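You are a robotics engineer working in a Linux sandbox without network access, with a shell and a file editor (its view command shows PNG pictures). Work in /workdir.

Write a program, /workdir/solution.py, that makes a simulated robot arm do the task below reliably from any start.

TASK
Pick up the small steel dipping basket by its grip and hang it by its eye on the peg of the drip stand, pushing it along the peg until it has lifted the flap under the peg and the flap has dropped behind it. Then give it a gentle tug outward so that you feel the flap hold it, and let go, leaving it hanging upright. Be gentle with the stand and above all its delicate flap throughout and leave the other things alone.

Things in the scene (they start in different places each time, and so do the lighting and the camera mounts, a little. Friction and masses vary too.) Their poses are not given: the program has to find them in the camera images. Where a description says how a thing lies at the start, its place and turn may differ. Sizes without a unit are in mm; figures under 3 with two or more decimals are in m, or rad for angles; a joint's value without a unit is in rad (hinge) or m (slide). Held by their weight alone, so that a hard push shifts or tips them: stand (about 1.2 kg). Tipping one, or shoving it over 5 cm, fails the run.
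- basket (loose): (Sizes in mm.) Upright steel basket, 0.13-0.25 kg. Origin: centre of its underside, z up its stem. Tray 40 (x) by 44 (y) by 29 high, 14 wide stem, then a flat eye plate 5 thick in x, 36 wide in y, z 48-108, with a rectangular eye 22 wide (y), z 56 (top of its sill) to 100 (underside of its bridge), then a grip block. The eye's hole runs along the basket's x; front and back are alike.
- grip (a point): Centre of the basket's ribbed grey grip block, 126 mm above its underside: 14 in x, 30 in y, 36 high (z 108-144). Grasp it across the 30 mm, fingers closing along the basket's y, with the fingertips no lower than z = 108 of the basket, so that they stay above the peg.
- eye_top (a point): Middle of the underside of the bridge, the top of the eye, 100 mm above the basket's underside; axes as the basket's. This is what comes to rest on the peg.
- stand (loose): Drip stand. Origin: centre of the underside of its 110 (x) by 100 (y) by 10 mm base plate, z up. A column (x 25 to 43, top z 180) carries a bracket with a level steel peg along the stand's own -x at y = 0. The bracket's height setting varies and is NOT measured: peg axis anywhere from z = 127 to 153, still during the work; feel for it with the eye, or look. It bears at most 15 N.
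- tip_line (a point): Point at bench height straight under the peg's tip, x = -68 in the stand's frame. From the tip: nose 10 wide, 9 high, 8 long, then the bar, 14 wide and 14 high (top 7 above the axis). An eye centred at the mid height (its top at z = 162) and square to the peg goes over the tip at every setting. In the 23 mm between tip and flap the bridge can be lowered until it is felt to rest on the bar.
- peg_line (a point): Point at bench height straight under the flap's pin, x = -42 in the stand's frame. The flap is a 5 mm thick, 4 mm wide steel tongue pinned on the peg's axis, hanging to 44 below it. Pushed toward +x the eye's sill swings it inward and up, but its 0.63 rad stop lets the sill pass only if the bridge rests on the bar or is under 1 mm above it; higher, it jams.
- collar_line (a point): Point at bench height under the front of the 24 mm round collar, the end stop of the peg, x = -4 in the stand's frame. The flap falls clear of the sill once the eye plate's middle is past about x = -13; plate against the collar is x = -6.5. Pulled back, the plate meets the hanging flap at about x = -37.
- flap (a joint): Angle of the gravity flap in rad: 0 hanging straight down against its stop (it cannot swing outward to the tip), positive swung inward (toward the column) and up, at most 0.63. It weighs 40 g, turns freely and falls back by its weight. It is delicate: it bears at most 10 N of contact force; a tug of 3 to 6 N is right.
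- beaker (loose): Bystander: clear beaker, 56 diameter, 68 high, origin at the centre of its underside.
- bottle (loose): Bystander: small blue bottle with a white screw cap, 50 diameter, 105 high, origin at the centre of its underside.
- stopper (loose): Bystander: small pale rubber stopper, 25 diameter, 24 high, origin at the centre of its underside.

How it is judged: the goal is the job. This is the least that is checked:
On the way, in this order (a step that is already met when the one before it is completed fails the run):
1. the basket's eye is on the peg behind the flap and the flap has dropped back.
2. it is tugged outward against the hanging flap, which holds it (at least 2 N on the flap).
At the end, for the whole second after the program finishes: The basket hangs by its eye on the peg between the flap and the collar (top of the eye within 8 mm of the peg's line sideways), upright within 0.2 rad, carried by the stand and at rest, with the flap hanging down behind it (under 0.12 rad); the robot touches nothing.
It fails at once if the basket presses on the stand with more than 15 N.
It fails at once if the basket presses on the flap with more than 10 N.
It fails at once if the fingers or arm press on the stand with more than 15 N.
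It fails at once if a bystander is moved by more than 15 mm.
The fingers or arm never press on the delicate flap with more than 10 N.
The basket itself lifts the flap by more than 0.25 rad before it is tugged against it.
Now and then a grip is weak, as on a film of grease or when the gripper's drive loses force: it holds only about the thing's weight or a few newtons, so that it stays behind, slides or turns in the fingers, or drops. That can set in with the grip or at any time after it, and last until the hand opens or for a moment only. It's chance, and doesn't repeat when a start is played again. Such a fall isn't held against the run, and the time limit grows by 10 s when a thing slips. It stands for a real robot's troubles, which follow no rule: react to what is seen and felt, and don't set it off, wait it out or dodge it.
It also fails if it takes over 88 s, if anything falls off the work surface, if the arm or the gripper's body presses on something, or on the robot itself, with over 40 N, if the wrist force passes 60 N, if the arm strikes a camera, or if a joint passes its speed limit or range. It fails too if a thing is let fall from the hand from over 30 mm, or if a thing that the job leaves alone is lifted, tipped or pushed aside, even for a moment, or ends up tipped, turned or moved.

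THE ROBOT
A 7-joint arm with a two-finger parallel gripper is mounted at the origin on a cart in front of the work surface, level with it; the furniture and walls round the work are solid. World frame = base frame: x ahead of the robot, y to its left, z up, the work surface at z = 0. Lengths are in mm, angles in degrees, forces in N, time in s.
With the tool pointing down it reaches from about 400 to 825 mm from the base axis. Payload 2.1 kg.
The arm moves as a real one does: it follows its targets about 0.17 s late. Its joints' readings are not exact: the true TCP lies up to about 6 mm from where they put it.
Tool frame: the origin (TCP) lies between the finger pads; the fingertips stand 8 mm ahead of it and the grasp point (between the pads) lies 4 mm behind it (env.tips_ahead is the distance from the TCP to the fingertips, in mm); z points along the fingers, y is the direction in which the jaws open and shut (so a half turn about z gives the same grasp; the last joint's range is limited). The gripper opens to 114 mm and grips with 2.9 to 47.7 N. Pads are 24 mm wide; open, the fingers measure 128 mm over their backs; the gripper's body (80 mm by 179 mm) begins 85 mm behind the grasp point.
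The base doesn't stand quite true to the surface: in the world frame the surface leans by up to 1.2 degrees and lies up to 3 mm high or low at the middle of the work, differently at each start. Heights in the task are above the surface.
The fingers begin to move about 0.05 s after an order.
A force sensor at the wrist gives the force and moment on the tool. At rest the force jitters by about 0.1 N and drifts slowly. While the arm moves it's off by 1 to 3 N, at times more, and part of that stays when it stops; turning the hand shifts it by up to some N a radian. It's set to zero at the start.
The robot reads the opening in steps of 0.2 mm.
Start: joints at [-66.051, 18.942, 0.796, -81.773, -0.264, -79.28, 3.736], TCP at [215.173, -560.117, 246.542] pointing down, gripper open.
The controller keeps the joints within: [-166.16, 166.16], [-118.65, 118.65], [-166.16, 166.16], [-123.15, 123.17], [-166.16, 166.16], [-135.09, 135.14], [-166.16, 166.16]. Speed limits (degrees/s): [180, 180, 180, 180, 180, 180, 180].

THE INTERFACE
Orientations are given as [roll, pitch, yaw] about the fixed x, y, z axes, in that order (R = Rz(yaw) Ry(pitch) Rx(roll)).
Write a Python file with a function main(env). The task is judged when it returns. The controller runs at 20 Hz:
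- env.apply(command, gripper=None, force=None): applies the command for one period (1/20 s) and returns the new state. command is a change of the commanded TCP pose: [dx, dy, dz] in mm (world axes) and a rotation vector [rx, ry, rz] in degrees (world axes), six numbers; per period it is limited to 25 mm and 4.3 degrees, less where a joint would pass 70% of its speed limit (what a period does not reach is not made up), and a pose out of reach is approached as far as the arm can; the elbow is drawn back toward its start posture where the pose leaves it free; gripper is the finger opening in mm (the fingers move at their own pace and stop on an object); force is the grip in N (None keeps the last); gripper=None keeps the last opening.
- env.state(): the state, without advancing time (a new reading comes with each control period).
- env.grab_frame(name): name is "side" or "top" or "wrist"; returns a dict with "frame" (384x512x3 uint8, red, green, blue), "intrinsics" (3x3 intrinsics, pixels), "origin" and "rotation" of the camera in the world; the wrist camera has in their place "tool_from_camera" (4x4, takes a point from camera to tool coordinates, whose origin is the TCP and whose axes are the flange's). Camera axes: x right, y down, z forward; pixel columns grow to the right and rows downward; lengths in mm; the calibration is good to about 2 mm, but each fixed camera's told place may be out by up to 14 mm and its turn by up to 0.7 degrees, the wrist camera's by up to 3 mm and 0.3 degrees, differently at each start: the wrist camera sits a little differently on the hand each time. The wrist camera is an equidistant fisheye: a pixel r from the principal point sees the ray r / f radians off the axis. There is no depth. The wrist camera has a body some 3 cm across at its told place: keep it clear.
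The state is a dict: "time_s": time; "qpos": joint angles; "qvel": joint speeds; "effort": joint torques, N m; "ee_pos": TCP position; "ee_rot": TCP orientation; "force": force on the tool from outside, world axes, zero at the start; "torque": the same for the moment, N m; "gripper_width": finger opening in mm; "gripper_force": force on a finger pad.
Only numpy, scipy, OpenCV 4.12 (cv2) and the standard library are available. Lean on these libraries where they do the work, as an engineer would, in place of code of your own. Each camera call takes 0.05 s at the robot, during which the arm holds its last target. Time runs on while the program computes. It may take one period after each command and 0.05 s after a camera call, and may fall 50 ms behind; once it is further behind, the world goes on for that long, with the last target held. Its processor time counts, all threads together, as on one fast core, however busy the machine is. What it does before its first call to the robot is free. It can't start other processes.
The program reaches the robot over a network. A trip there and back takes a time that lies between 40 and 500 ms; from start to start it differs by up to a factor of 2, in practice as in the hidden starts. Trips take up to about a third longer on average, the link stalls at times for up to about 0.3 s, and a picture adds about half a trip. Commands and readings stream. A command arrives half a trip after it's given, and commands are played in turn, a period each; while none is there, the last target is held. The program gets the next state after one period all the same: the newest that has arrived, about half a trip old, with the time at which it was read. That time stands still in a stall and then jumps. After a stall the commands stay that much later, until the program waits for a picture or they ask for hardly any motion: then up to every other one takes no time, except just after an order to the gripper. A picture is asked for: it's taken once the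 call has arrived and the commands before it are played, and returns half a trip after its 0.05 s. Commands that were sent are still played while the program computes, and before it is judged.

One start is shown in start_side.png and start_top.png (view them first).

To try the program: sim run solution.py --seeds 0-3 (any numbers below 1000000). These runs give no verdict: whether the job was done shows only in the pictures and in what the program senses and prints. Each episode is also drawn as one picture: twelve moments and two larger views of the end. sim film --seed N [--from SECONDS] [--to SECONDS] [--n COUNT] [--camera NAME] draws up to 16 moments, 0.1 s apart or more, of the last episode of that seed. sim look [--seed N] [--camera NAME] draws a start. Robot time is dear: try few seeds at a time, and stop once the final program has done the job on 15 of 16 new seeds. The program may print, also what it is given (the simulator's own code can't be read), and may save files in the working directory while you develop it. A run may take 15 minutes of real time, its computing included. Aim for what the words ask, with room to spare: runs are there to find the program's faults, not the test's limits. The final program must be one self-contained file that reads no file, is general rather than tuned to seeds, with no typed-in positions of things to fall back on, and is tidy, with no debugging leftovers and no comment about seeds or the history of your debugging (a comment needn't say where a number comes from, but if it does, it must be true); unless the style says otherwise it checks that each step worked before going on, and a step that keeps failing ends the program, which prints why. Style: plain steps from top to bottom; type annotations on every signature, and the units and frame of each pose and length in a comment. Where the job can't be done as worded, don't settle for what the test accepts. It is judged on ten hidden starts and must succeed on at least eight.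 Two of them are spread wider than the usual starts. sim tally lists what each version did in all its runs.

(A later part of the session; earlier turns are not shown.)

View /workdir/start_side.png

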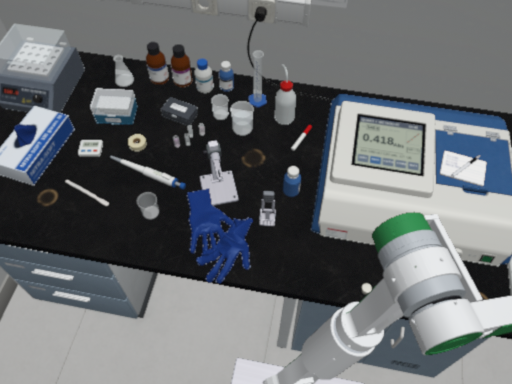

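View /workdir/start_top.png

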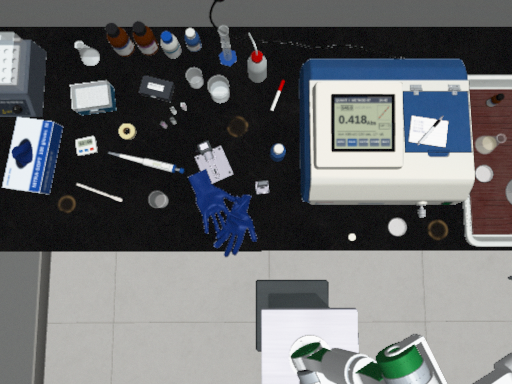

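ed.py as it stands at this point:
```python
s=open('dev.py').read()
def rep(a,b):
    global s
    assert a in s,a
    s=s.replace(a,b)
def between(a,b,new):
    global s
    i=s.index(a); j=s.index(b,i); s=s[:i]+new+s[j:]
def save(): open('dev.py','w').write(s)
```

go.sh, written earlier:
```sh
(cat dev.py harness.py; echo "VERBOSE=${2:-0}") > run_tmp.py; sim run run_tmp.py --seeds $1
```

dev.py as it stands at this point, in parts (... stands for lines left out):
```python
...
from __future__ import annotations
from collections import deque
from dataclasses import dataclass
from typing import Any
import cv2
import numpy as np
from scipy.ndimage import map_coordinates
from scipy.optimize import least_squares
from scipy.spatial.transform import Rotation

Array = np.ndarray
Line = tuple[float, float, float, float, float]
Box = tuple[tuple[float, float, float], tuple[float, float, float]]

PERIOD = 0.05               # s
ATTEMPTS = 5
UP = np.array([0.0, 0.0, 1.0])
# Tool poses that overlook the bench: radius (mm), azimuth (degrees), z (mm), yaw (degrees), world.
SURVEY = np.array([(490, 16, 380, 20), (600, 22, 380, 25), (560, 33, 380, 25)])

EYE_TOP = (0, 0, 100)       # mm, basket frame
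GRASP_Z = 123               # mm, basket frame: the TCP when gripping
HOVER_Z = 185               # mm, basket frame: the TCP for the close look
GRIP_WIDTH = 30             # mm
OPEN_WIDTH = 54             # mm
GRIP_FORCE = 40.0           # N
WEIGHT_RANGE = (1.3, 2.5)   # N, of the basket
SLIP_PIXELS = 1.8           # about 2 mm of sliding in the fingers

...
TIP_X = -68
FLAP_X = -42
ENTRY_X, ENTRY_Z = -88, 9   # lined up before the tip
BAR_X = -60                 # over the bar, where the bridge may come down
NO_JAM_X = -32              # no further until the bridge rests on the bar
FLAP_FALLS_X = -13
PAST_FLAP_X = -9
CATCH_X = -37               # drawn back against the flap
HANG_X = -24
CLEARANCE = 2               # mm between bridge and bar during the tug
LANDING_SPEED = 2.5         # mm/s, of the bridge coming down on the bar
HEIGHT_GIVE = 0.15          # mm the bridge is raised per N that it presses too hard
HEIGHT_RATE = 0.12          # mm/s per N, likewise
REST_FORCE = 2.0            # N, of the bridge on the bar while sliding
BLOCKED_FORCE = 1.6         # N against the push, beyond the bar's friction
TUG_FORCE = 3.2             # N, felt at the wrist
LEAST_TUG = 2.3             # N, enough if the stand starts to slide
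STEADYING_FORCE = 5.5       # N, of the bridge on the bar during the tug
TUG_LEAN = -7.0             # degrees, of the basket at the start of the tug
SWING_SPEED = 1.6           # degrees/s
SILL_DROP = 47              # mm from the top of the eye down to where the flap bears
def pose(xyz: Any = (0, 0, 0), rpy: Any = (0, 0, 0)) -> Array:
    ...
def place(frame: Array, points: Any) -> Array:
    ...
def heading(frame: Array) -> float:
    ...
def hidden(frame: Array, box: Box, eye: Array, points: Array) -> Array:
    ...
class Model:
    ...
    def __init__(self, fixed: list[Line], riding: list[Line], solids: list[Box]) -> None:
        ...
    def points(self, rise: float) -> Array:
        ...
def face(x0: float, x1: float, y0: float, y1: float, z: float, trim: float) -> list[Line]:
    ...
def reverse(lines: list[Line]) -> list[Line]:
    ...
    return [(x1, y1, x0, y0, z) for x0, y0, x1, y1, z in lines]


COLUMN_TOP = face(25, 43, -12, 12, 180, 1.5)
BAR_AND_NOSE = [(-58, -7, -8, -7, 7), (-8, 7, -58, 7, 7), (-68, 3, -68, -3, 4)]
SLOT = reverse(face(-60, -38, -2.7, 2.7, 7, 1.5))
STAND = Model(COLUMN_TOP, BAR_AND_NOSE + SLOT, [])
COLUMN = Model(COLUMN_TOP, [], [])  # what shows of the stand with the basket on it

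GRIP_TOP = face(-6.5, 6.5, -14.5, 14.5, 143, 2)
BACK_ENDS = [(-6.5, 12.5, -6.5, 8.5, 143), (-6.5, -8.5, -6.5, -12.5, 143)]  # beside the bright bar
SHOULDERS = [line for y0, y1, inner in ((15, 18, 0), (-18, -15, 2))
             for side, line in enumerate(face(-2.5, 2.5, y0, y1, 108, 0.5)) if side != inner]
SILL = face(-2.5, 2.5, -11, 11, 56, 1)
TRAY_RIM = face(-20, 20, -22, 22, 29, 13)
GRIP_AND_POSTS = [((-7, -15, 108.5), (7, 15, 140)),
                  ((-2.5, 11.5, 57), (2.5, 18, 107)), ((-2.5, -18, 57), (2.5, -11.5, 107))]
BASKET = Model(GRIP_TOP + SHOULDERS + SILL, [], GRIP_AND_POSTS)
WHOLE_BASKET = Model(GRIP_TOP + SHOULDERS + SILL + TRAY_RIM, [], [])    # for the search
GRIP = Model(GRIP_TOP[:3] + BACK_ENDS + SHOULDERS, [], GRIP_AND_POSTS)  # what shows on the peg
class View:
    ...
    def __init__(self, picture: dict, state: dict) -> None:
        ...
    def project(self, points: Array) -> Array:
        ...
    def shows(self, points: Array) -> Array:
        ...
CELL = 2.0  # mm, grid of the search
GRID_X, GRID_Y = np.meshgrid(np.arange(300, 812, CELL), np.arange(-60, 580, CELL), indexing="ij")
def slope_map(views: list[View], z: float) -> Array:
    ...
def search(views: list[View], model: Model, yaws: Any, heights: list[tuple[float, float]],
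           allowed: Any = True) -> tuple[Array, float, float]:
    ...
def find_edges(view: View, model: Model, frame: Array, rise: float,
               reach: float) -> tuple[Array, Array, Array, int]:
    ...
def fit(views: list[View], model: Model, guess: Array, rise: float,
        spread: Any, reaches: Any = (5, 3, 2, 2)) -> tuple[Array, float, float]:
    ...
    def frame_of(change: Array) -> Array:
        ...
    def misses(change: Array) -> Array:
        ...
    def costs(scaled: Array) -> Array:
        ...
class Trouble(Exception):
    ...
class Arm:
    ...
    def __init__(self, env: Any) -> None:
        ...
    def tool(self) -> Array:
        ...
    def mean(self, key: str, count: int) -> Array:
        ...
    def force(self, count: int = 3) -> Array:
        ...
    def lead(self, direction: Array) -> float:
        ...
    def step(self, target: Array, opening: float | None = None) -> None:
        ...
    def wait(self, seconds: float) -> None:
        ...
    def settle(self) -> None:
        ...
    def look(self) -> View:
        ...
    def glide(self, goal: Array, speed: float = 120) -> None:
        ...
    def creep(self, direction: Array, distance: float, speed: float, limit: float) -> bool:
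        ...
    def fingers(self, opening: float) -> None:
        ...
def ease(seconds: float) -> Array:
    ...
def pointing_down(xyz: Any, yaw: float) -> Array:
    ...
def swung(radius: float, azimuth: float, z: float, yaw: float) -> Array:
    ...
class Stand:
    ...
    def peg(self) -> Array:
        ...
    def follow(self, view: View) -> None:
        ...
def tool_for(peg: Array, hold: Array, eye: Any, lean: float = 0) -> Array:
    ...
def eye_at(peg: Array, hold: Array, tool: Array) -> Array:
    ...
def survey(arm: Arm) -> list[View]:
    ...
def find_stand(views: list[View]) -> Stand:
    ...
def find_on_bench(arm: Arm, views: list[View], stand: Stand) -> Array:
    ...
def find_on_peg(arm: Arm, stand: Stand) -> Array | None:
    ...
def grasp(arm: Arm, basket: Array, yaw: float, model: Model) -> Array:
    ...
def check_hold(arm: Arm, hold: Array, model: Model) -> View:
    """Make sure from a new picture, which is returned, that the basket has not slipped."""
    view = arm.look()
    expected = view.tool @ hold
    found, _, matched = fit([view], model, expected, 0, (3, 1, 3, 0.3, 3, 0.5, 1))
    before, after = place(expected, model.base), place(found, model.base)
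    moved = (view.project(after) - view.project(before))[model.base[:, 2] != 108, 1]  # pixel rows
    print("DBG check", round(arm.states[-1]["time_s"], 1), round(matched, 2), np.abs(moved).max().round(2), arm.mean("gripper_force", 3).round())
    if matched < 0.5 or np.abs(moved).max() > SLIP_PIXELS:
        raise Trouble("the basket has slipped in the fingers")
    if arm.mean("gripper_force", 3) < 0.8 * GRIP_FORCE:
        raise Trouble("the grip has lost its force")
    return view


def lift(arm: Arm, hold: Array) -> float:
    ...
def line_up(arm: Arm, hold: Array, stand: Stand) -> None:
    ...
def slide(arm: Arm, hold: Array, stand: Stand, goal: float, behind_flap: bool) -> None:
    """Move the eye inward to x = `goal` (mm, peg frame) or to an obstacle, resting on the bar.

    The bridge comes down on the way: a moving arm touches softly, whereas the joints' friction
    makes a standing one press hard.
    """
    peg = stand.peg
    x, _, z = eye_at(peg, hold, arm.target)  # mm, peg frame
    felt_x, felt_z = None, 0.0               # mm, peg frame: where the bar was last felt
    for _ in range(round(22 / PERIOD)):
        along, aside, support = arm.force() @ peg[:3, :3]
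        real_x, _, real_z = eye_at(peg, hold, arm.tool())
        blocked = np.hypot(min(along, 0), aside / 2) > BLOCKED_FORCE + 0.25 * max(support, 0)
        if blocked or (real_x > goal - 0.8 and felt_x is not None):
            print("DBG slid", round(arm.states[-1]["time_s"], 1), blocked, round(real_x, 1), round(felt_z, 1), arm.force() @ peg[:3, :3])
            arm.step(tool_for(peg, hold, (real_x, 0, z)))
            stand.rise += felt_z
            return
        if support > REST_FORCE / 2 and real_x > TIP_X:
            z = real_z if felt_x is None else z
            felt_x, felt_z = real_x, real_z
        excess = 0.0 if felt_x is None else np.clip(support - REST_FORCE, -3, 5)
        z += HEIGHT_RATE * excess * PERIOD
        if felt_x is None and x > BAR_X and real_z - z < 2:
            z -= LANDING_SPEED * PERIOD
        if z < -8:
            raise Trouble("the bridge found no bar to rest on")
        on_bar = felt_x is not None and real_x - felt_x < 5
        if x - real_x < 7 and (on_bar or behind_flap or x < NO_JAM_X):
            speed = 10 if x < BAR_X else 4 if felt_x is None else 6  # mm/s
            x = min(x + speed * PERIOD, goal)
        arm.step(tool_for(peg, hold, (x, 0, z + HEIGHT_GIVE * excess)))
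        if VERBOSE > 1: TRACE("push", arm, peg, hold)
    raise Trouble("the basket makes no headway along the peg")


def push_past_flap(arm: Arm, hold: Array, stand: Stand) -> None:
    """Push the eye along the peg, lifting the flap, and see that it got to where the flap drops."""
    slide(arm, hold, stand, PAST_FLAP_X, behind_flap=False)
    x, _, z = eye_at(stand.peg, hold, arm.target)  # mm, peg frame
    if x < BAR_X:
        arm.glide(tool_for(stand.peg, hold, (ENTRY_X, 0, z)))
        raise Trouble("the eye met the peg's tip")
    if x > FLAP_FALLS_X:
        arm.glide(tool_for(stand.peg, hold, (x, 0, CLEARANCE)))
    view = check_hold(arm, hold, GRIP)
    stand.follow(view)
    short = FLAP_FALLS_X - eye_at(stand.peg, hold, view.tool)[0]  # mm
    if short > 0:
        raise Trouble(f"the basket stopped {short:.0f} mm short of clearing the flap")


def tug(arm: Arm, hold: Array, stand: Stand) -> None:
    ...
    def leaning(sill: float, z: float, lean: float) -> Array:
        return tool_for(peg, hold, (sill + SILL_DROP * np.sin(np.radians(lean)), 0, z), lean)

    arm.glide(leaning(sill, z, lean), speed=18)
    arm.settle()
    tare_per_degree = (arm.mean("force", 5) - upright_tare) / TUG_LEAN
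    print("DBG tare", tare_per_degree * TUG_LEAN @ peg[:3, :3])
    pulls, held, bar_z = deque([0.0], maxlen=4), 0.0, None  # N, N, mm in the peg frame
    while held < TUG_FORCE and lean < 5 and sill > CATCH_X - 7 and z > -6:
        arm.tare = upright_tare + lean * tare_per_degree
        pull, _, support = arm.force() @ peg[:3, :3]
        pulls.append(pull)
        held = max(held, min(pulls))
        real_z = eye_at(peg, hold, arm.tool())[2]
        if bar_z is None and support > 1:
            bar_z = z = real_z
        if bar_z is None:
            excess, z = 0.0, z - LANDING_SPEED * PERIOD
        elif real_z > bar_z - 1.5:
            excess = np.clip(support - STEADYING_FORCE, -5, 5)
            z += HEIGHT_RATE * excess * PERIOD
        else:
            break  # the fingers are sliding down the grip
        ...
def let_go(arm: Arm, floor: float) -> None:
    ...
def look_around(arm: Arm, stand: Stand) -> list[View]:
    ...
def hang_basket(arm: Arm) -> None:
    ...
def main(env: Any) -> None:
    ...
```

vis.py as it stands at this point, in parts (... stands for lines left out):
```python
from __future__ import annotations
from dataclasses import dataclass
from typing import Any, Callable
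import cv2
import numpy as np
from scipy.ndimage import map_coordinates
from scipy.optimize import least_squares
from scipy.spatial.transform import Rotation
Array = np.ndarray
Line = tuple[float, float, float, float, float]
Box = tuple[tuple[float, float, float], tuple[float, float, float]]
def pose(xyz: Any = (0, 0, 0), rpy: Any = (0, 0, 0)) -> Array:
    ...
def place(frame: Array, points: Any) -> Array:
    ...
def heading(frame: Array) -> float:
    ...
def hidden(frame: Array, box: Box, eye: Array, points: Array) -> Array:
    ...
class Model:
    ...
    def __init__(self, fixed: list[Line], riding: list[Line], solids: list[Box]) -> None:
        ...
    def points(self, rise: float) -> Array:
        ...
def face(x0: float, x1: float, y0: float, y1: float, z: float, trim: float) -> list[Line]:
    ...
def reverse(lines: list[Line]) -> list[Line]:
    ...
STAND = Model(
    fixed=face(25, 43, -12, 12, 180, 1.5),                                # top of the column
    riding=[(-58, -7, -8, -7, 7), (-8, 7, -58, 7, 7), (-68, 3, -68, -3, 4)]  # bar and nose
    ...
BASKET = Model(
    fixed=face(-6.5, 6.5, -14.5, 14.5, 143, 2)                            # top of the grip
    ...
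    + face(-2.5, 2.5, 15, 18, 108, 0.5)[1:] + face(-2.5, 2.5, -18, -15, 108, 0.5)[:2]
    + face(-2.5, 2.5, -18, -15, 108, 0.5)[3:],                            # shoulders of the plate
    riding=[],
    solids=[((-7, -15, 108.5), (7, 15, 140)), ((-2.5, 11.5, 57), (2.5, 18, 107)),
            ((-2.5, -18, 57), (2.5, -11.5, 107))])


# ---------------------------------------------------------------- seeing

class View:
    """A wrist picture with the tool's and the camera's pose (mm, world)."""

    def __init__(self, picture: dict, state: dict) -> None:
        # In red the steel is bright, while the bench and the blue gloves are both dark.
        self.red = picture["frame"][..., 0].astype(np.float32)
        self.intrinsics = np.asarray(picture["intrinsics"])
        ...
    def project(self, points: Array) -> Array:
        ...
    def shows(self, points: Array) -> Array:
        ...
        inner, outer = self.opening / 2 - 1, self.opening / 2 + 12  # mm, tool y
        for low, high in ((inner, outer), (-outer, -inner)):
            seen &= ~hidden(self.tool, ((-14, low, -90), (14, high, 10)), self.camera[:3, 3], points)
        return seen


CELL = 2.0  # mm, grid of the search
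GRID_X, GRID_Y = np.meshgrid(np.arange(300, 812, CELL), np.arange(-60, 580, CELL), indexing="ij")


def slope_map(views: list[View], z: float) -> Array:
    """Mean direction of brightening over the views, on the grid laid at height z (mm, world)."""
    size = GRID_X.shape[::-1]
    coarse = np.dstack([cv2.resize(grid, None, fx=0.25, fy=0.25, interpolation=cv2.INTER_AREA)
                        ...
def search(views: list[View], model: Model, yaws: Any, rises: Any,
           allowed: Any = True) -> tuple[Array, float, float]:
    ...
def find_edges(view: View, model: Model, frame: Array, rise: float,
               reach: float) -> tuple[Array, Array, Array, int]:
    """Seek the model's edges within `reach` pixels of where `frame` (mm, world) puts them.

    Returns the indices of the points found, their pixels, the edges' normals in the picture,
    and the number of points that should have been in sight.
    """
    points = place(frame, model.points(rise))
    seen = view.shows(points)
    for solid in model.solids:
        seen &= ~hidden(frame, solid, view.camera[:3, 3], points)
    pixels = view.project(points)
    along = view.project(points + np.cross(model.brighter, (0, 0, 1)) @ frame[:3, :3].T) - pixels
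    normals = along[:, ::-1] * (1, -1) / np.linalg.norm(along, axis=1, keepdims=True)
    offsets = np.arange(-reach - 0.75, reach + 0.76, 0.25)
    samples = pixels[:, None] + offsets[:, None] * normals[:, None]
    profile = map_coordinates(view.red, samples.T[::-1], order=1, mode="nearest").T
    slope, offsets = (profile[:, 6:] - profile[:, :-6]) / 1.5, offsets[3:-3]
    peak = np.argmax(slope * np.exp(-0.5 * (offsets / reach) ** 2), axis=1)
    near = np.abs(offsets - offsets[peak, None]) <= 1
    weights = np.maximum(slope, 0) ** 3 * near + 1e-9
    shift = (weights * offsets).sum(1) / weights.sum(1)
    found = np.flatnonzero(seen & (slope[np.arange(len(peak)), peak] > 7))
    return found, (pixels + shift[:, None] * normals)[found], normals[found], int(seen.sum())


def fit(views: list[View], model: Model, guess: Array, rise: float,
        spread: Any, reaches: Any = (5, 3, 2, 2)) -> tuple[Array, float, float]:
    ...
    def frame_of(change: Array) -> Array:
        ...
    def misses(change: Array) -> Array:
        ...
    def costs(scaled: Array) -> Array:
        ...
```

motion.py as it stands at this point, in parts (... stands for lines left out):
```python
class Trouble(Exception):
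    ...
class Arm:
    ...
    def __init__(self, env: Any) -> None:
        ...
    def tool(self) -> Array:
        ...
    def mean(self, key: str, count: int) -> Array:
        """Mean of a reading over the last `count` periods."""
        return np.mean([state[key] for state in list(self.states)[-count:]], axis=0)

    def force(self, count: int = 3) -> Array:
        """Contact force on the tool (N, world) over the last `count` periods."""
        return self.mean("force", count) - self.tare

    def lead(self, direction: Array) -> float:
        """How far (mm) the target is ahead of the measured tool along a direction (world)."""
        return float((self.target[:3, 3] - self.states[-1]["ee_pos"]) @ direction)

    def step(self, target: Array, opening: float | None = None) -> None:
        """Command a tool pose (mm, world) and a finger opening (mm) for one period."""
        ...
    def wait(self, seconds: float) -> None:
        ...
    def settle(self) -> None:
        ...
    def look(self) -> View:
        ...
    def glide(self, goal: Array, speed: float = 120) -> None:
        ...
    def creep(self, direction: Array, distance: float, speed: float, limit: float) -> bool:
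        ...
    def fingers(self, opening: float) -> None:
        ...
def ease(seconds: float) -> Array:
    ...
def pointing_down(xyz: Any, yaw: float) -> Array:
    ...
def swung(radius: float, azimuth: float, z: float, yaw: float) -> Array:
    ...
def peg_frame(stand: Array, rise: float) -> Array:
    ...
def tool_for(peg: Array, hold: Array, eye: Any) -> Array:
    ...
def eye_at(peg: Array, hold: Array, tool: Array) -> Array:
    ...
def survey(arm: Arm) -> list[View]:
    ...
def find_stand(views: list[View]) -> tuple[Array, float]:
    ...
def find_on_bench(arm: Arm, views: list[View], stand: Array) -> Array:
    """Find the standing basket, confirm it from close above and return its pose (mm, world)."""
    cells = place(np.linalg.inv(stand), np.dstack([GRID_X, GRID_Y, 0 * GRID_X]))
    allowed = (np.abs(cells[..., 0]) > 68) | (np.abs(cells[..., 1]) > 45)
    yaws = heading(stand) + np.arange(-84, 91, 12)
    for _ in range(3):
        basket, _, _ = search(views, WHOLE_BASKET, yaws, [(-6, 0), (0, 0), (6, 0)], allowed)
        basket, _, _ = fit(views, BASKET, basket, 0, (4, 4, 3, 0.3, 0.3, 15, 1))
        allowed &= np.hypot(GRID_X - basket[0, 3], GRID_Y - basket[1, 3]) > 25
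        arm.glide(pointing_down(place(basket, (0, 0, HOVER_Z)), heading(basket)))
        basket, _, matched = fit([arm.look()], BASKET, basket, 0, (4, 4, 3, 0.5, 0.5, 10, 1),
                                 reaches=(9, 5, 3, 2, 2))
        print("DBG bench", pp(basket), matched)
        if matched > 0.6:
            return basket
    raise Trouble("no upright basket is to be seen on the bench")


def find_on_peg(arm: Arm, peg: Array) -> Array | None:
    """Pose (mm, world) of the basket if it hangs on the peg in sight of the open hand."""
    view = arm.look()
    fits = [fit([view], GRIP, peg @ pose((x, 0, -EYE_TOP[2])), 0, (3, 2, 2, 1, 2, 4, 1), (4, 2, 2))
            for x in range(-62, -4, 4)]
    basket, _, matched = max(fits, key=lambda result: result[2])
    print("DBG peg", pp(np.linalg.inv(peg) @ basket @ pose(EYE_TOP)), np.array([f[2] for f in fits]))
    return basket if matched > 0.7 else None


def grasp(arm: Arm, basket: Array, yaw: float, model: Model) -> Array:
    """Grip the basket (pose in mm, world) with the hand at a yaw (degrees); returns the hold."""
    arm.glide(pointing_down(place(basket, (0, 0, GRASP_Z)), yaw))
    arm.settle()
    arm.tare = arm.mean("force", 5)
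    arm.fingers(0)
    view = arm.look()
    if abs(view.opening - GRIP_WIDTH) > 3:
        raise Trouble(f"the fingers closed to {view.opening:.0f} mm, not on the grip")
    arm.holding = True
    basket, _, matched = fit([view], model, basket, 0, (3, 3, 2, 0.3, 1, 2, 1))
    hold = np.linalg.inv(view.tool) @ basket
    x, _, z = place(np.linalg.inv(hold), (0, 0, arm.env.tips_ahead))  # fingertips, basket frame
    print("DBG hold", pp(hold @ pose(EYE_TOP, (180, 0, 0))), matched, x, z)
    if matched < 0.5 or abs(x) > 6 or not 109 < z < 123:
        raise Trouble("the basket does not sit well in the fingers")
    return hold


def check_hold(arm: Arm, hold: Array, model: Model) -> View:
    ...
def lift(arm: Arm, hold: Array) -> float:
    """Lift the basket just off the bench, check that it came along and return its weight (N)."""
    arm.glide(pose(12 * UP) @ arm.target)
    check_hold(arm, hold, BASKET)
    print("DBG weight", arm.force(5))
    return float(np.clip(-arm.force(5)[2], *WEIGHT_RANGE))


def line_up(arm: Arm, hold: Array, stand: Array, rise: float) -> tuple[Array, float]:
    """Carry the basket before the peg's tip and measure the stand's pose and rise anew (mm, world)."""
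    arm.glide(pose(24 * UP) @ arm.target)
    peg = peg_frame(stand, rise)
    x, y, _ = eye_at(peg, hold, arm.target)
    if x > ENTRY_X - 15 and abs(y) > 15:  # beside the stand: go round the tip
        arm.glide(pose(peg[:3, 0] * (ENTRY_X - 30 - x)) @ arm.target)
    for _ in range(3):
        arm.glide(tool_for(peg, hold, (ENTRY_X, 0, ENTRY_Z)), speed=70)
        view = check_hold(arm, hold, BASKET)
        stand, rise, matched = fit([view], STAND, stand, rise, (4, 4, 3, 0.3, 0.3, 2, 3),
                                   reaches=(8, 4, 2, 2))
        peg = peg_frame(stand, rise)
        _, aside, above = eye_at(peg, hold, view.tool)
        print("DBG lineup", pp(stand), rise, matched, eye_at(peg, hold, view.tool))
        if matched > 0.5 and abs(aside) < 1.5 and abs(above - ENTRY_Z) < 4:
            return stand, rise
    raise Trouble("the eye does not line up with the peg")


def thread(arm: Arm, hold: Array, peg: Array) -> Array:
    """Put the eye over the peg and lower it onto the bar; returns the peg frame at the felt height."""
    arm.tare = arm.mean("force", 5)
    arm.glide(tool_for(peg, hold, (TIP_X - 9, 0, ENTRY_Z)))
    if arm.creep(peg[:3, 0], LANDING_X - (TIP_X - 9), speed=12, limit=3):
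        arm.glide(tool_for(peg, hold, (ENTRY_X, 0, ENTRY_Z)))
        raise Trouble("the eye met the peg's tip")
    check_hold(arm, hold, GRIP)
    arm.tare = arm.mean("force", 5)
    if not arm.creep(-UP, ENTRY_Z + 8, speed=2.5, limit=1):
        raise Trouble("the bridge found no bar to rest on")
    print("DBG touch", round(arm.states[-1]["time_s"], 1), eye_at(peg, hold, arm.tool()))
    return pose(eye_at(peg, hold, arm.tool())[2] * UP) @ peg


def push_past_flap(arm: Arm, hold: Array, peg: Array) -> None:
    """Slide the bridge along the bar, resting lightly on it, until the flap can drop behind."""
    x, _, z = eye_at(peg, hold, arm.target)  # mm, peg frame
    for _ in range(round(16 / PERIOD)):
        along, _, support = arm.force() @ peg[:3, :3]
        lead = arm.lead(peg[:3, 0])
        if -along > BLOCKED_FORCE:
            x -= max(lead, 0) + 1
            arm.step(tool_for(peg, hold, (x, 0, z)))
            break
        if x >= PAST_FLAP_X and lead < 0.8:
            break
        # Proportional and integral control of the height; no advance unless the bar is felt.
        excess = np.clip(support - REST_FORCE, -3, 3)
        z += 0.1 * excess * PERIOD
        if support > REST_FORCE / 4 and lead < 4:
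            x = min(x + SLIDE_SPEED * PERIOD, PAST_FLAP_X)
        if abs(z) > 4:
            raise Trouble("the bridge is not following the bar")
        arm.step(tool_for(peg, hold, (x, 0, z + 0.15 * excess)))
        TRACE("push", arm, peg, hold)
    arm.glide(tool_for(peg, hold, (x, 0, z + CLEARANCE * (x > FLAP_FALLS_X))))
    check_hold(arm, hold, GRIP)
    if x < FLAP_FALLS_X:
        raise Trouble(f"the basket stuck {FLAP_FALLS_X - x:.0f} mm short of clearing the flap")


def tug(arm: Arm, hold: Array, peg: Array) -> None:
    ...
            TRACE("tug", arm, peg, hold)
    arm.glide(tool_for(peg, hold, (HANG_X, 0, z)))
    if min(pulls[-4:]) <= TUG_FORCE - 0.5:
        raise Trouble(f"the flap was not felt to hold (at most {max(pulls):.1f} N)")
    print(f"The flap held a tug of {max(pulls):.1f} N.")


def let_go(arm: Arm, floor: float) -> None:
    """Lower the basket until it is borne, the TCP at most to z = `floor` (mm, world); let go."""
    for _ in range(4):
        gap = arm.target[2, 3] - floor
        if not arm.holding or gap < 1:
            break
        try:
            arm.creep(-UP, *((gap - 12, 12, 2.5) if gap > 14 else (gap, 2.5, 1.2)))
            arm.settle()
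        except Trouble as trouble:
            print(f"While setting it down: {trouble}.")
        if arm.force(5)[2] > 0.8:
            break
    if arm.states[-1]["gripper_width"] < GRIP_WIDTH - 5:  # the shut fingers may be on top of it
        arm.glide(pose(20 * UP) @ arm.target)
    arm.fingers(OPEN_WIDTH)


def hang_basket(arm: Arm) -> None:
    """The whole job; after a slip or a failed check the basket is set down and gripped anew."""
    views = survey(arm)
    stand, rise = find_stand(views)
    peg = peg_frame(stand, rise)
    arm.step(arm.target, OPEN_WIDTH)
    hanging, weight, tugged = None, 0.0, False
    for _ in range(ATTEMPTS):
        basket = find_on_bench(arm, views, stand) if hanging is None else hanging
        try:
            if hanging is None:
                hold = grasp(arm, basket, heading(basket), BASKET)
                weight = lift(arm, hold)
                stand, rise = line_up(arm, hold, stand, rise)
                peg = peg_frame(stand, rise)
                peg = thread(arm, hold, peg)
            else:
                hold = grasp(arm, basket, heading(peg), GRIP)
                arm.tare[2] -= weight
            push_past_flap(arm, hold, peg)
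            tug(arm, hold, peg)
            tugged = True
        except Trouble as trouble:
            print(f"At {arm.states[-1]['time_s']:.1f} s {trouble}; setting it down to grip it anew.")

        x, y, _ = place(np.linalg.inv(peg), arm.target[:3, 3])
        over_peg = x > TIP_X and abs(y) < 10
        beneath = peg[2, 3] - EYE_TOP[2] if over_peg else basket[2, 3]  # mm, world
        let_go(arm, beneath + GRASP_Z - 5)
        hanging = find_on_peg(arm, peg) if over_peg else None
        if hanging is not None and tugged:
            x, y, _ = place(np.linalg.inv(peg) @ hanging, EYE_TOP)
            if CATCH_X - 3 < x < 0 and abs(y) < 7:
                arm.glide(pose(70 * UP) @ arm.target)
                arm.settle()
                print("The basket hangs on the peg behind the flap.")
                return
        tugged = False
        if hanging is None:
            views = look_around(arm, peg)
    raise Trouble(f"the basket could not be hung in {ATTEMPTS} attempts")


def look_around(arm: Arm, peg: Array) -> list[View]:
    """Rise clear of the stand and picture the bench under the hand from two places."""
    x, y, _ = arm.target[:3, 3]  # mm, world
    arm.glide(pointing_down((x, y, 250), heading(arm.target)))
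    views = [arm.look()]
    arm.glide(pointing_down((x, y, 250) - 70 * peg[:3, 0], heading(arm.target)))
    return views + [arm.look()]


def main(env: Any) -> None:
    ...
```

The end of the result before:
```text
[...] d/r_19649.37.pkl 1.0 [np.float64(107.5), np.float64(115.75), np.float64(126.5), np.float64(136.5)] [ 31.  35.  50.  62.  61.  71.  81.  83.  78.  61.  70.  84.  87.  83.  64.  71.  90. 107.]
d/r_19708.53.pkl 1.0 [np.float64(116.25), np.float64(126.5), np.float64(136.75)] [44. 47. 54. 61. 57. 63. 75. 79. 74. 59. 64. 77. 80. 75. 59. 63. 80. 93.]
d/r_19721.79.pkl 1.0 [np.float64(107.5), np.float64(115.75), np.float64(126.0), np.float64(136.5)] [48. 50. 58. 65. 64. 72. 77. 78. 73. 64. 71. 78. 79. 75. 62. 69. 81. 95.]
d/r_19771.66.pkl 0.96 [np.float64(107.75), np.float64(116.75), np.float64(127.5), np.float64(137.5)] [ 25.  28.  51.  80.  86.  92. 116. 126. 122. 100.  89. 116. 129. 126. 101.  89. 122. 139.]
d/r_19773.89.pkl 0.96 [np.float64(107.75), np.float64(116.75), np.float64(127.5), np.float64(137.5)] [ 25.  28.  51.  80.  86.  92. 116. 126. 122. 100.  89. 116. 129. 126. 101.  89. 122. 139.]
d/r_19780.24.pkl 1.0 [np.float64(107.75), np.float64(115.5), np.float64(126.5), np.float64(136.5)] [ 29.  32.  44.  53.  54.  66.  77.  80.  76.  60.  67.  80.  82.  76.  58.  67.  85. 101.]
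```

```bash
cd /workdir; python3 - <<'E'
from ed import *
between("COLUMN = Model","\n\n# ---------------------------------------------------------------- seeing",'''# With the basket on the peg the camera is past the column, whose back may shine like its top.
COLUMN = Model([COLUMN_TOP[0], *COLUMN_TOP[2:]], [], [])

GRIP_TOP = face(-6.5, 6.5, -14.5, 14.5, 143, 2)
GRIP_ENDS = [GRIP_TOP[0], GRIP_TOP[2],                # the parts that are clear in any light,
             (-6.5, 12.5, -6.5, 8.5, 143), (-6.5, -8.5, -6.5, -12.5, 143)]  # even over the bar
RIBS = ([(7, -4, 7, 4, z) for z in (118, 128.2, 138.2)]  # both rims of the grooves in the front
        + [(7, 4, 7, -4, z) for z in (124.5, 134.5)])
SHOULDERS = [line for y0, y1, inner in ((15, 18, 0), (-18, -15, 2))
             for side, line in enumerate(face(-2.5, 2.5, y0, y1, 108, 0.5)) if side != inner]
SILL = face(-2.5, 2.5, -11, 11, 56, 1)
TRAY_RIM = face(-20, 20, -22, 22, 29, 13)
GRIP_AND_POSTS = [((-7, -15, 108.5), (6.9, 15, 140)),
                  ((-2.5, 11.5, 57), (2.5, 18, 107)), ((-2.5, -18, 57), (2.5, -11.5, 107))]
BASKET_AFAR = Model(GRIP_TOP + SHOULDERS + SILL + TRAY_RIM, [], [])
BASKET_ABOVE = Model(GRIP_TOP + SHOULDERS + SILL, [], GRIP_AND_POSTS)
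BASKET_IN_HAND = Model(GRIP_ENDS + RIBS + SHOULDERS + SILL, [], GRIP_AND_POSTS)
BASKET_ON_PEG = Model(GRIP_ENDS + RIBS + SHOULDERS, [], GRIP_AND_POSTS)
''')
rep("peak] > 7))","peak] > 4))")
save()
E
cat > t10.py <<'E'
import pickle,glob
from dev import *
np.set_printoptions(precision=1,suppress=True,linewidth=220)
def pp(F): return np.r_[F[:3,3],Rotation.from_matrix(F[:3,:3]).as_euler('xyz',degrees=True)]
def chk(view,hold,model):
    expected = view.tool @ hold
    found, _, matched = fit([view], model, expected, 0, (3, 1, 3, 0.3, 3, 0.5, 1))
    before, after = place(expected, model.base), place(found, model.base)
    moved = (view.project(after) - view.project(before))[model.base[:, 2] != 108, 1]
    return '%.2f/%.1f'%(matched,abs(moved).max())
for f in sorted(glob.glob('d/r_*'))[1:]:
    sh,log=pickle.load(open(f,'rb')); V=[View(s,s['state']) for s in sh]; v=V[4]
    B,_,q=fit([v],BASKET_ABOVE,v.tool@pose((0,0,123),(180,0,0)),0,(3,3,2,.3,1,2,1))
    B,_,q=fit([v],BASKET_IN_HAND,B,0,(3,3,2,.3,1,2,1)); H=np.linalg.inv(v.tool)@B
    st=find_stand(V[:3])
    out=[]
    for w in V[5:8]:
        x=eye_at(st.peg,H,w.tool)[0]
        if w.opening<35: out.append(chk(w,H,BASKET_IN_HAND if x<-70 else BASKET_ON_PEG))
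        if -95<x<-80:
            st.frame,st.rise,_=fit([w],STAND,st.frame,st.rise,(4,4,3,.3,.3,2,3),(8,4,2,2))
        if x>-20:
            F,_,m=fit([w],COLUMN,st.frame,st.rise,(4,4,.1,.05,.05,.2,1),(12,6,3,2)); out.append(str(place(np.linalg.inv(st.frame),F[:3,3])[:2])+'%.2f'%m)
            out+=['|']+[chk(w,H@pose((0,0,d)),BASKET_ON_PEG) for d in (-10,-5,3,10)]+[chk(w,H@pose((0,0,126),(0,d,0))@pose((0,0,-126)),BASKET_ON_PEG) for d in (4,10)]
    print(f[4:9],pp(H@pose(EYE_TOP,(180,0,0))),round(q,2),*out)
E
python3 t10.py
```

```text
18848 [-1.   1.7 26.2  0.3  0.7 -1.3] 0.96 0.96/0.3 0.96/0.4 1.00/0.5 [-0.4  1.2]1.00 | 0.71/0.5 1.00/3.6 1.00/2.9 0.55/1.1 1.00/1.6 1.00/4.5
18940 [ 0.6  1.6 23.6  0.2  1.1  0.1] 0.98 0.98/0.1 1.00/0.2 1.00/0.2 [-1.1  0.8]0.88 | 0.64/0.3 1.00/3.9 1.00/2.7 0.67/1.4 1.00/1.8 1.00/4.8
18947 [-0.8  1.7 24.2  0.2 -0.5 -0.3] 1.0 0.98/0.0 1.00/0.2 0.89/0.3 [-0.1  0.5]1.00 | 0.62/0.3 0.89/3.9 0.89/2.5 0.57/3.4 0.89/2.1 0.57/4.7
18961 [ 0.4  0.4 23.5  0.   0.5 -1. ] 0.98 1.00/0.0 0.98/0.1 0.62/0.5 [-0.1  0.9]1.00 | 0.50/0.4 0.67/4.4 0.75/2.7 0.67/1.6 0.79/1.9 0.62/4.7
18962 [-0.9  0.8 24.2 -0.3 -1.2 -0.2] 1.0 1.00/0.1 0.98/0.1 0.54/4.2 [-0.2  0.5]1.00 | 1.00/4.4 1.00/1.1 0.54/2.4 0.50/4.4 0.62/3.2 0.50/2.3
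19017 [ 0.8  0.5 22.8 -0.   0.8 -0.2] 1.0 1.00/0.2 1.00/0.3 0.92/0.3 [0.3 0.4]1.00 | 0.58/0.3 0.92/4.1 0.92/2.7 0.50/2.7 0.92/2.0 0.67/4.9
19037 [-0.1  0.1 23.8 -0.  -0.5  0.4] 1.0 1.00/0.1 1.00/0.1 1.00/0.2 [-0.   0.9]0.92 | 0.67/0.3 1.00/3.7 1.00/2.6 0.54/2.9 1.00/1.8 1.00/4.8
19291 [ 0.7  1.6 23.3  0.2  1.   0.2] 0.98 0.98/0.1 1.00/0.2 1.00/0.2 [-1.5  0.7]0.73 | 0.64/0.3 1.00/4.0 1.00/2.6 0.67/1.3 1.00/1.9 1.00/4.9
19352 [-0.8  2.5 24.1  0.3 -1.1  0.9] 0.98 0.96/0.8 0.96/1.4 0.55/1.3 [-0.6  0.4]1.00 | 0.55/2.7 0.55/1.4 0.55/1.8 0.52/3.2 0.55/3.3 0.55/3.9
19616 [-0.9  1.7 24.4  0.3 -1.4  0.3] 1.0 1.00/0.1 1.00/0.3 1.00/0.3 [0.1 0.6]1.00 | 0.71/0.3 1.00/3.5 1.00/2.6 0.52/2.9 1.00/1.7 0.71/4.3
19618 [-0.3 -0.5 23.7  0.   0.4 -0.2] 1.0 1.00/0.2 1.00/0.3 1.00/0.4 [-0.1  0.4]1.00 | 0.67/0.5 1.00/3.6 1.00/2.9 0.58/2.1 1.00/1.6 1.00/4.5
19628 [-0.1  1.7 24.2  0.4  0.6 -0.3] 1.0 1.00/0.1 1.00/0.2 1.00/0.2 [0.2 0.9]1.00 | 0.68/0.5 1.00/3.8 1.00/2.7 0.67/1.7 1.00/1.8 1.00/4.7
19649 [-0.5 -1.5 24.  -0.2 -0.2 -0.2] 1.0 1.00/0.2
19708 [-0.6  0.1 24.9 -0.  -1.2 -0.1] 1.0 1.00/0.2 1.00/0.3 1.00/0.4 [-0.1  0.4]0.92 | 0.67/0.1 1.00/3.4 1.00/2.7 0.67/2.9 1.00/1.6 1.00/4.6
19721 [ 0.   1.5 23.2  0.1  0.  -0.1] 1.0 1.00/0.0 0.94/0.1 0.86/0.5 [0.  0.4]1.00 | 0.54/1.1 0.86/4.1 0.86/2.6 0.64/0.5 0.86/2.1 0.86/5.0
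19771 [-2.1  0.6 27.2 -0.  -0.1 -0.5] 0.96 0.96/0.3 0.96/0.4 1.00/0.4 [-1.6  1. ]1.00 | 0.75/0.2 1.00/3.5 1.00/2.7 0.50/1.9 1.00/1.6 1.00/4.6
19773 [-2.1  0.6 27.2 -0.  -0.1 -0.5] 0.96 0.96/0.3 0.96/0.4 1.00/0.4 [-1.6  1. ]1.00 | 0.75/0.2 1.00/3.5 1.00/2.7 0.50/1.9 1.00/1.6 1.00/4.6
19780 [-0.3  1.3 23.8  0.3 -0.4  0.2] 1.0 0.54/4.2
```

```bash
cd /workdir; python3 - <<'E'
from ed import *
rep("search(views, WHOLE_BASKET,","search(views, BASKET_AFAR,")
rep("fit(views, BASKET, basket","fit(views, BASKET_ABOVE, basket")
rep("""fit([arm.look()], BASKET, basket, 0, (4, 4, 3, 0.5, 0.5, 10, 1),
                                 reaches""","""fit([arm.look()], BASKET_ABOVE, basket, 0,
                                 (4, 4, 3, 0.5, 0.5, 10, 1), reaches""")
rep("check_hold(arm, hold, BASKET)","check_hold(arm, hold, BASKET_IN_HAND)")
rep("check_hold(arm, hold, GRIP)","check_hold(arm, hold, BASKET_ON_PEG)")
rep("np.abs(cells[..., 1]) > 45)","np.abs(cells[..., 1]) > 60)")
rep("np.arange(-60, 580, CELL)","np.arange(-92, 580, CELL)")
rep("HOVER_Z = 185 ","HOVER_Z = 195 ")
rep("        if matched > 0.6:\n            self.frame = frame","        if matched > 0.6 and np.linalg.norm(frame[:2, 3] - self.frame[:2, 3]) > 2.5:\n            self.frame = frame")
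rep('''    def lead(self''','''    def grip_is_weak(self) -> bool:
        """Whether the fingers press clearly less than they were told to."""
        return bool(self.mean("gripper_force", 3) < 0.8 * GRIP_FORCE)

    def lead(self''')
between("def find_on_peg(","def grasp(",'''def find_in_open_hand(arm: Arm, stand: Stand, on_peg: bool, bench_z: float) -> Array | None:
    """Pose (mm, world) of the basket just let go, on the peg or the bench (z in mm, world)."""
    view = arm.look()
    if on_peg:
        stand.follow(view)
        model, spread = BASKET_ON_PEG, (3, 2, 0.7, 1, 1, 4, 1)
        guesses = [stand.peg @ pose((x, 0, -EYE_TOP[2])) for x in range(-62, -4, 3)]
    else:
        model, spread = BASKET_IN_HAND, (3, 3, 3, 0.5, 0.5, 5, 1)
        below = pose((*view.tool[:2, 3], bench_z), (0, 0, heading(view.tool)))
        guesses = [below @ pose((x, 0, 0)) for x in range(-12, 13, 3)]
    fits = [fit([view], model, guess, 0, spread, reaches=(4, 2, 2)) for guess in guesses]
    basket, _, matched = max(fits, key=lambda result: result[2])
    print("DBG open", on_peg, pp(np.linalg.inv(stand.peg if on_peg else below) @ basket @ pose(EYE_TOP)), np.array([f[2] for f in fits]))
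    return basket if matched > 0.65 else None


''')
rep('''    if matched < 0.5 or np.abs(moved).max() > SLIP_PIXELS:''','''    if matched < 0.45 or np.abs(moved).max() > SLIP_PIXELS:''')
rep('''    if arm.mean("gripper_force", 3) < 0.8 * GRIP_FORCE:
        raise Trouble("the grip has lost its force")
''','')
rep('''    print("DBG weight"''','''    if arm.grip_is_weak():
        raise Trouble("the grip has lost its force")
    print("DBG weight"''')
rep('''    if x > FLAP_FALLS_X:
        arm.glide''','''    if arm.grip_is_weak():
        raise Trouble("the grip has lost its force")
    if x > FLAP_FALLS_X:
        arm.glide''')
rep("felt_x is None else 6 ","felt_x is None else 8 ")
rep("x - real_x < 7 and","x - real_x < 8 and")
rep("real_x - felt_x < 5","real_x - felt_x < 6")
rep("        elif real_z > bar_z - 1.5:","        elif real_z > bar_z - 1.5 and not arm.grip_is_weak():")
rep("break  # the fingers are sliding down the grip","break  # the grip is giving way")
between("def let_go(","def look_around(",'''def set_down(arm: Arm, floor: float) -> None:
    """Lower the basket until it is borne, the TCP at most to z = `floor` (mm, world)."""
    try:
        for _ in range(4):
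            gap = arm.target[2, 3] - floor  # mm
            if not arm.holding or arm.force(5)[2] > 0.8:
                break
            if gap < 20:
                arm.creep(-UP, gap, speed=4, limit=1.2)
                break
            arm.creep(-UP, gap - 13, speed=20, limit=2.5)
            arm.settle()
    except Trouble as trouble:
        print(f"While setting it down, {trouble}.")
    if arm.states[-1]["gripper_width"] < GRIP_WIDTH - 5:  # the shut fingers may be on top of it
        arm.glide(pose(20 * UP) @ arm.target)


''')
between("def hang_basket(","def main(",'''def hang_basket(arm: Arm) -> None:
    """The whole job; after a slip or a failed check the basket is set down and gripped anew."""
    views = survey(arm)
    stand = find_stand(views)
    arm.step(arm.target, OPEN_WIDTH)
    basket = find_on_bench(arm, views, stand)
    on_peg, weight = False, WEIGHT_RANGE[0]
    for _ in range(ATTEMPTS):
        tugged = False
        try:
            if on_peg:
                hold = grasp(arm, basket, heading(stand.frame), BASKET_ON_PEG)
                arm.tare[2] -= weight  # the peg bore it when the force was zeroed
                arm.glide(pose(0.7 * UP) @ arm.target)
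            else:
                hold = grasp(arm, basket, heading(basket), BASKET_IN_HAND)
                weight = lift(arm, hold)
                line_up(arm, hold, stand)
            push_past_flap(arm, hold, stand)
            on_peg = True
            tug(arm, hold, stand)
            tugged = True
            slide(arm, hold, stand, HANG_X, behind_flap=True)
        except Trouble as trouble:
            print(f"At {arm.states[-1]['time_s']:.1f} s {trouble}; setting it down.")
            x, y, _ = place(np.linalg.inv(stand.peg), arm.target[:3, 3])  # mm, peg frame
            on_peg = x > TIP_X and abs(y) < 10
            underside = stand.peg[2, 3] - EYE_TOP[2] if on_peg else basket[2, 3]  # mm, world
            set_down(arm, underside + GRASP_Z - 6)

        arm.fingers(OPEN_WIDTH)
        basket = find_in_open_hand(arm, stand, on_peg, basket[2, 3])
        if tugged:
            arm.glide(pose(70 * UP) @ arm.target)
            arm.settle()
            check_hanging(basket, stand)
            return
        if basket is None:
            on_peg, basket = False, find_on_bench(arm, look_around(arm, stand), stand)
    raise Trouble(f"the basket could not be hung in {ATTEMPTS} attempts")


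''')
rep("def hang_basket(",'''def check_hanging(basket: Array | None, stand: Stand) -> None:
    """Check that the basket (pose in mm, world) was seen hanging between flap and collar."""
    if basket is None:
        raise Trouble("the basket was let go on the peg but is not seen to hang upright")
    x, y, _ = place(np.linalg.inv(stand.peg) @ basket, EYE_TOP)  # mm, peg frame
    if not (FLAP_X < x < 0 and abs(y) < 7):
        raise Trouble(f"the basket hangs out of place, at x = {x:.0f}, y = {y:.0f} mm")
    print("The basket hangs on the peg behind the flap.")


def hang_basket(''')
rep("ATTEMPTS = 5","ATTEMPTS = 8")
save()
E
sh go.sh 45,47,48-53 | cut -c1-170 | grep -v drawn
```

```text
seed 45: ran (51.37 s, 0.91 s of it while the program computed)
  peaks (forces smoothed over 0.04 s; joint_speed as a share of its limit): {'wrist_N': 6.46, 'joint_speed': 0.2}
  printed:
    DBG bench [438.04  87.89   5.55   0.16   1.18  45.27] 0.8412698412698413
    DBG hold [-1.45  1.27 26.13  0.56 -0.14  0.06] 0.9423076923076923 1.4099716749933153 118.12408789803271
    DBG check 19.6 0.96 0.61 40.0
    DBG weight [ 0.02  0.11 -1.56]
    DBG check 22.8 0.96 0.65 40.0
    DBG lineup [525.17 236.16  -2.21   0.21   0.38  44.59] 144.2 0.85 [-89.39   0.85   9.94]
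    DBG slid 34.1 False -9.7 0.1 [-0.28  0.38  1.71]
    DBG check 34.9 1.0 0.6 40.0
    DBG follow [-1.58  0.85  0.01] 1.0
    DBG tare [-0.04  0.11 -0.04]
    DBG tug 43.6 3.39 2.8 -40.7 -0.2 5.9
    The flap held a pull of 3.4 N.
    DBG slid 45.9 False -24.7 0.1 [ 0.13 -0.13 -0.08]
    DBG follow [-1.26  0.55  0.01] 1.0
    DBG open True [-23.88   1.78  -0.39  -0.04   0.17  -0.19] [0.12 0.12 0.18 0.18 0.23 0.21 0.23 0.21 0.31 0.36 0.32 0.44 1.   1.   0.74 0.72 0.45 0.38 0.34 0.47]
    The basket hangs on the peg behind the flap.
    d/r_20023.80.pkl
seed 47: ran (53.23 s, 0.93 s of it while the program computed)
  peaks (forces smoothed over 0.04 s; joint_speed as a share of its limit): {'wrist_N': 7.54, 'joint_speed': 0.45}
  printed:
    DBG bench [543.87 131.14  -3.03  -0.02   1.03  85.77] 0.8387096774193549
    DBG hold [-0.17  1.15 23.61  0.22 -0.5  -0.51] 1.0 0.038202419865370214 115.60524454908582
    DBG check 19.8 1.0 0.09 40.0
    DBG weight [-0.2   0.12 -1.49]
    DBG check 24.2 1.0 0.14 40.0
    DBG lineup [614.08 245.15  -6.23  -0.15   0.16  22.51] 155.6 0.73 [-89.55  -0.81  10.6 ]
    DBG slid 36.2 False -9.6 -2.0 [-0.58  0.18  1.68]
    DBG check 37.0 1.0 0.36 40.0
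    DBG follow [-0.96  0.74  0.01] 1.0
    DBG tare [-0.29  0.02  0.34]
    DBG tug 45.0 3.29 1.5 -40.1 -0.2 5.2
    The flap held a pull of 3.3 N.
    DBG slid 48.2 False -24.6 0.1 [-0.04  0.1   0.18]
    DBG follow [-1.8   0.53  0.01] 1.0
    DBG open True [-24.42   0.26  -0.01  -0.48   0.4    0.09] [0.12 0.12 0.23 0.23 0.21 0.21 0.31 0.36 0.31 0.28 0.26 0.62 1.   1.   0.79 0.44 0.42 0.16 0.3  0.22]
    The basket hangs on the peg behind the flap.
    d/r_20029.24.pkl
seed 48: ran (48.33 s, 0.96 s of it while the program computed)
  peaks (forces smoothed over 0.04 s; joint_speed as a share of its limit): {'wrist_N': 5.08, 'joint_speed': 0.23}
  printed:
    DBG bench [427.96 219.44  -1.17  -0.06   0.53  57.08] 1.0
    DBG hold [-0.55 -1.2  24.15 -0.26 -0.37  0.2 ] 0.9807692307692307 0.4534530462510827 116.14880041855996
    DBG check 19.5 1.0 0.27 40.0
    DBG weight [-0.1   0.14 -2.59]
    DBG check 22.6 1.0 0.47 40.0
    DBG lineup [603.86 285.98  -5.42  -0.09   0.01  41.09] 145.3 0.68 [-87.8   -0.91   9.81]
    DBG slid 33.8 False -9.6 0.6 [-0.19 -0.04  1.43]
    DBG check 34.5 1.0 0.62 40.0
    DBG follow [ 0.38  0.76 -0.  ] 0.9615384615384616
    DBG tare [ 0.09 -0.03  0.09]
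    DBG tug 42.1 3.27 1.0 -39.2 -0.1 4.8
    The flap held a pull of 3.3 N.
    DBG slid 43.8 False -24.7 0.1 [-0.2  -0.01  2.06]
    DBG follow [-0.69  0.68 -0.  ] 1.0
    DBG open True [-24.55  -0.6   -0.39  -0.46   0.5   -0.22] [0.12 0.12 0.17 0.15 0.15 0.26 0.26 0.33 0.38 0.36 0.41 0.56 1.   1.   0.71 0.42 0.41 0.51 0.34 0.3 ]
    The basket hangs on the peg behind the flap.
    d/r_20023.56.pkl
seed 49: ran (52.07 s, 1.44 s of it while the program computed)
  peaks (forces smoothed over 0.04 s; joint_speed as a share of its limit): {'wrist_N': 6.88, 'joint_speed': 0.32}
  printed:
    DBG bench [442.03 208.9    3.07   0.31  -0.64  74.14] 1.0
    DBG hold [ 0.35  2.29 23.78  0.52  0.81 -0.46] 0.9607843137254902 -0.10356059805434768 115.75859356460971
    DBG check 19.2 0.98 0.11 40.0
    DBG weight [ 0.   -0.13 -2.  ]
    DBG check 23.4 0.98 0.19 40.0
    DBG lineup [627.92 224.07   1.47  -0.31   0.04  38.53] 143.8 0.74 [-90.2    0.38  10.25]
    DBG slid 34.9 False -9.7 0.9 [-0.83 -0.05  3.19]
    DBG check 35.7 0.76 0.75 40.0
    DBG follow [-0.41  0.69  0.  ] 1.0
    DBG tare [-0.01 -0.1   0.15]
    DBG tug 45.8 3.0 5.0 -41.6 -0.4 6.5
    The flap held a pull of 3.0 N.
    DBG slid 47.3 False -24.7 -0.1 [0.09 0.35 0.21]
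    DBG follow [-2.94  0.28  0.  ] 1.0
    DBG open True [-20.51  -0.05  -0.25   0.52   0.28  -0.03] [0.13 0.13 0.09 0.15 0.15 0.15 0.28 0.28 0.31 0.26 0.33 0.23 0.46 0.51 0.9  0.51 0.51 0.29 0.32 0.26]
    The basket hangs on the peg behind the flap.
    d/r_20031.57.pkl
seed 50: ran (50.78 s, 1.19 s of it while the program computed)
  peaks (forces smoothed over 0.04 s; joint_speed as a share of its limit): {'wrist_N': 8.06, 'joint_speed': 0.2}
  printed:
    DBG bench [409.01 133.61   1.12   0.04   1.6   -7.99] 0.8095238095238095
    DBG hold [-0.41  0.39 22.99 -0.19 -1.2  -0.89] 0.9230769230769231 0.09760350993239178 115.00135078638404
    DBG check 18.5 0.92 0.11 40.0
    DBG weight [ 0.06 -0.15 -1.81]
    DBG check 22.5 0.96 0.46 40.0
    DBG lineup [515.64 359.47   0.8    0.42  -0.21  49.1 ] 135.8 0.92 [-88.71   0.71   8.92]
    DBG slid 33.9 False -9.7 -0.9 [-0.56  0.29  1.79]
    DBG check 34.7 0.96 0.67 40.0
    DBG follow [-0.12  0.99  0.01] 0.8461538461538461
    DBG tare [ 0.2   0.03 -0.23]
    DBG tug 42.5 3.23 1.3 -39.3 -0.5 6.0
    The flap held a pull of 3.2 N.
    DBG slid 45.7 False -24.7 0.1 [-0.04  0.21 -0.14]
    DBG follow [-0.24  0.82  0.  ] 0.9615384615384616
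    DBG open True [-24.31  -1.04  -0.42   0.78   0.87  -0.47] [0.15 0.15 0.11 0.18 0.15 0.26 0.26 0.31 0.28 0.33 0.21 0.44 0.53 1.   0.67 0.46 0.46 0.18 0.34 0.34]
    The basket hangs on the peg behind the flap.
    d/r_20102.26.pkl
seed 51: ran (54.08 s, 1.33 s of it while the program computed)
  peaks (forces smoothed over 0.04 s; joint_speed as a share of its limit): {'wrist_N': 6.6, 'joint_speed': 0.19}
  printed:
    DBG bench [443.89  85.65  -3.    -0.46   0.17   9.13] 0.8870967741935484
    DBG hold [ 0.39  0.25 23.31 -0.46  0.5   0.34] 1.0 -0.2568629417593412 115.31923050889975
    DBG check 21.5 1.0 0.07 40.0
    DBG weight [ 0.    0.03 -2.34]
    DBG check 25.9 1.0 0.14 40.0
    DBG lineup [543.89 317.22  -5.69   0.21  -0.11  26.45] 147.9 0.96 [-87.75   1.06   8.84]
    DBG slid 37.3 False -9.5 0.6 [-0.38 -0.07  2.21]
    DBG check 38.0 0.96 0.36 40.0
    DBG follow [-0.23  0.86  0.01] 1.0
    DBG tare [ 0.27  0.01 -0.18]
    DBG tug 46.1 3.23 1.5 -39.1 -0.5 5.1
    The flap held a pull of 3.2 N.
    DBG slid 48.9 False -24.4 -0.1 [ 0.38  0.13 -0.31]
    DBG follow [-0.89  0.58  0.01] 1.0
    DBG open True [-23.62   0.15  -0.3   -0.53   0.03  -0.11] [0.19 0.17 0.22 0.26 0.23 0.18 0.36 0.33 0.26 0.28 0.28 0.62 0.51 0.87 0.58 0.63 0.34 0.37 0.29 0.29]
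    The basket hangs on the peg behind the flap.
    d/r_20104.35.pkl
seed 52: ran (47.96 s, 1.18 s of it while the program computed)
  peaks (forces smoothed over 0.04 s; joint_speed as a share of its limit): {'wrist_N': 6.03, 'joint_speed': 0.44}
  printed:
    DBG bench [416.09 213.26   3.22   0.29  -0.48 112.3 ] 0.8888888888888888
    DBG hold [-1.34  1.56 25.37  0.62  0.57  0.46] 0.7692307692307693 1.4967190367228884 117.33846872219237
    DBG check 17.4 0.92 0.6 40.0
    DBG weight [ 0.16  0.06 -2.31]
    DBG check 21.9 0.92 0.82 40.0
    DBG lineup [540.99 245.01  -3.03   0.05   0.11  19.14] 142.9 0.86 [-88.75  -0.01   9.31]
    DBG slid 32.9 False -9.6 1.3 [-0.36  0.11  1.83]
    DBG check 33.7 1.0 0.58 40.0
    DBG follow [0.14 0.57 0.01] 0.8461538461538461
    DBG tare [ 0.28 -0.01  0.28]
    DBG tug 41.6 3.26 1.7 -39.5 -0.4 6.3
    The flap held a pull of 3.3 N.
    DBG slid 43.3 False -24.6 0.1 [-0.23 -0.08  0.7 ]
    DBG follow [-0.34  0.52  0.01] 1.0
    DBG open True [-24.53   0.87  -0.24   0.08   0.14  -0.78] [0.18 0.18 0.11 0.21 0.18 0.26 0.36 0.28 0.28 0.26 0.23 0.46 1.   1.   0.72 0.47 0.47 0.18 0.37 0.37]
    The basket hangs on the peg behind the flap.
    d/r_20101.14.pkl
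seed 53: ran (52.48 s, 1.02 s of it while the program computed)
  peaks (forces smoothed over 0.04 s; joint_speed as a share of its limit): {'wrist_N': 8.09, 'joint_speed': 0.19}
  printed:
    DBG bench [454.52 216.16   3.19   0.3    1.24  40.2 ] 1.0
    DBG hold [-0.55  0.22 23.98  0.28 -0.66 -0.09] 1.0 0.36826199867782194 115.98593449271164
    DBG check 19.2 1.0 0.28 40.0
    DBG weight [-0.26  0.17 -1.46]
    DBG check 22.6 1.0 0.43 40.0
    DBG lineup [597.21 339.58  -0.6    0.41   0.07  48.31] 131.9 0.78 [-88.53  -0.07   9.15]
    DBG slid 34.2 False -9.6 -1.8 [-0.06 -0.19  1.1 ]
    DBG check 35.8 1.0 0.59 40.0
    DBG follow [0.53 0.97 0.  ] 0.8461538461538461
    DBG tare [-0.02  0.1  -0.7 ]
    DBG tug 44.5 3.27 2.8 -40.6 0.0 6.2
    The flap held a pull of 3.3 N.
    DBG slid 47.2 False -24.7 0.1 [0.03 0.05 0.16]
    DBG follow [-0.42  0.71 -0.  ] 0.8076923076923077
    DBG open True [-23.87   1.55  -0.21   0.1    0.88  -0.22] [0.15 0.17 0.11 0.23 0.18 0.26 0.31 0.36 0.38 0.31 0.21 0.46 0.51 1.   0.71 0.71 0.45 0.39 0.29 0.3 ]
    The basket hangs on the peg behind the flap.
    d/r_20114.16.pkl
8 run
```

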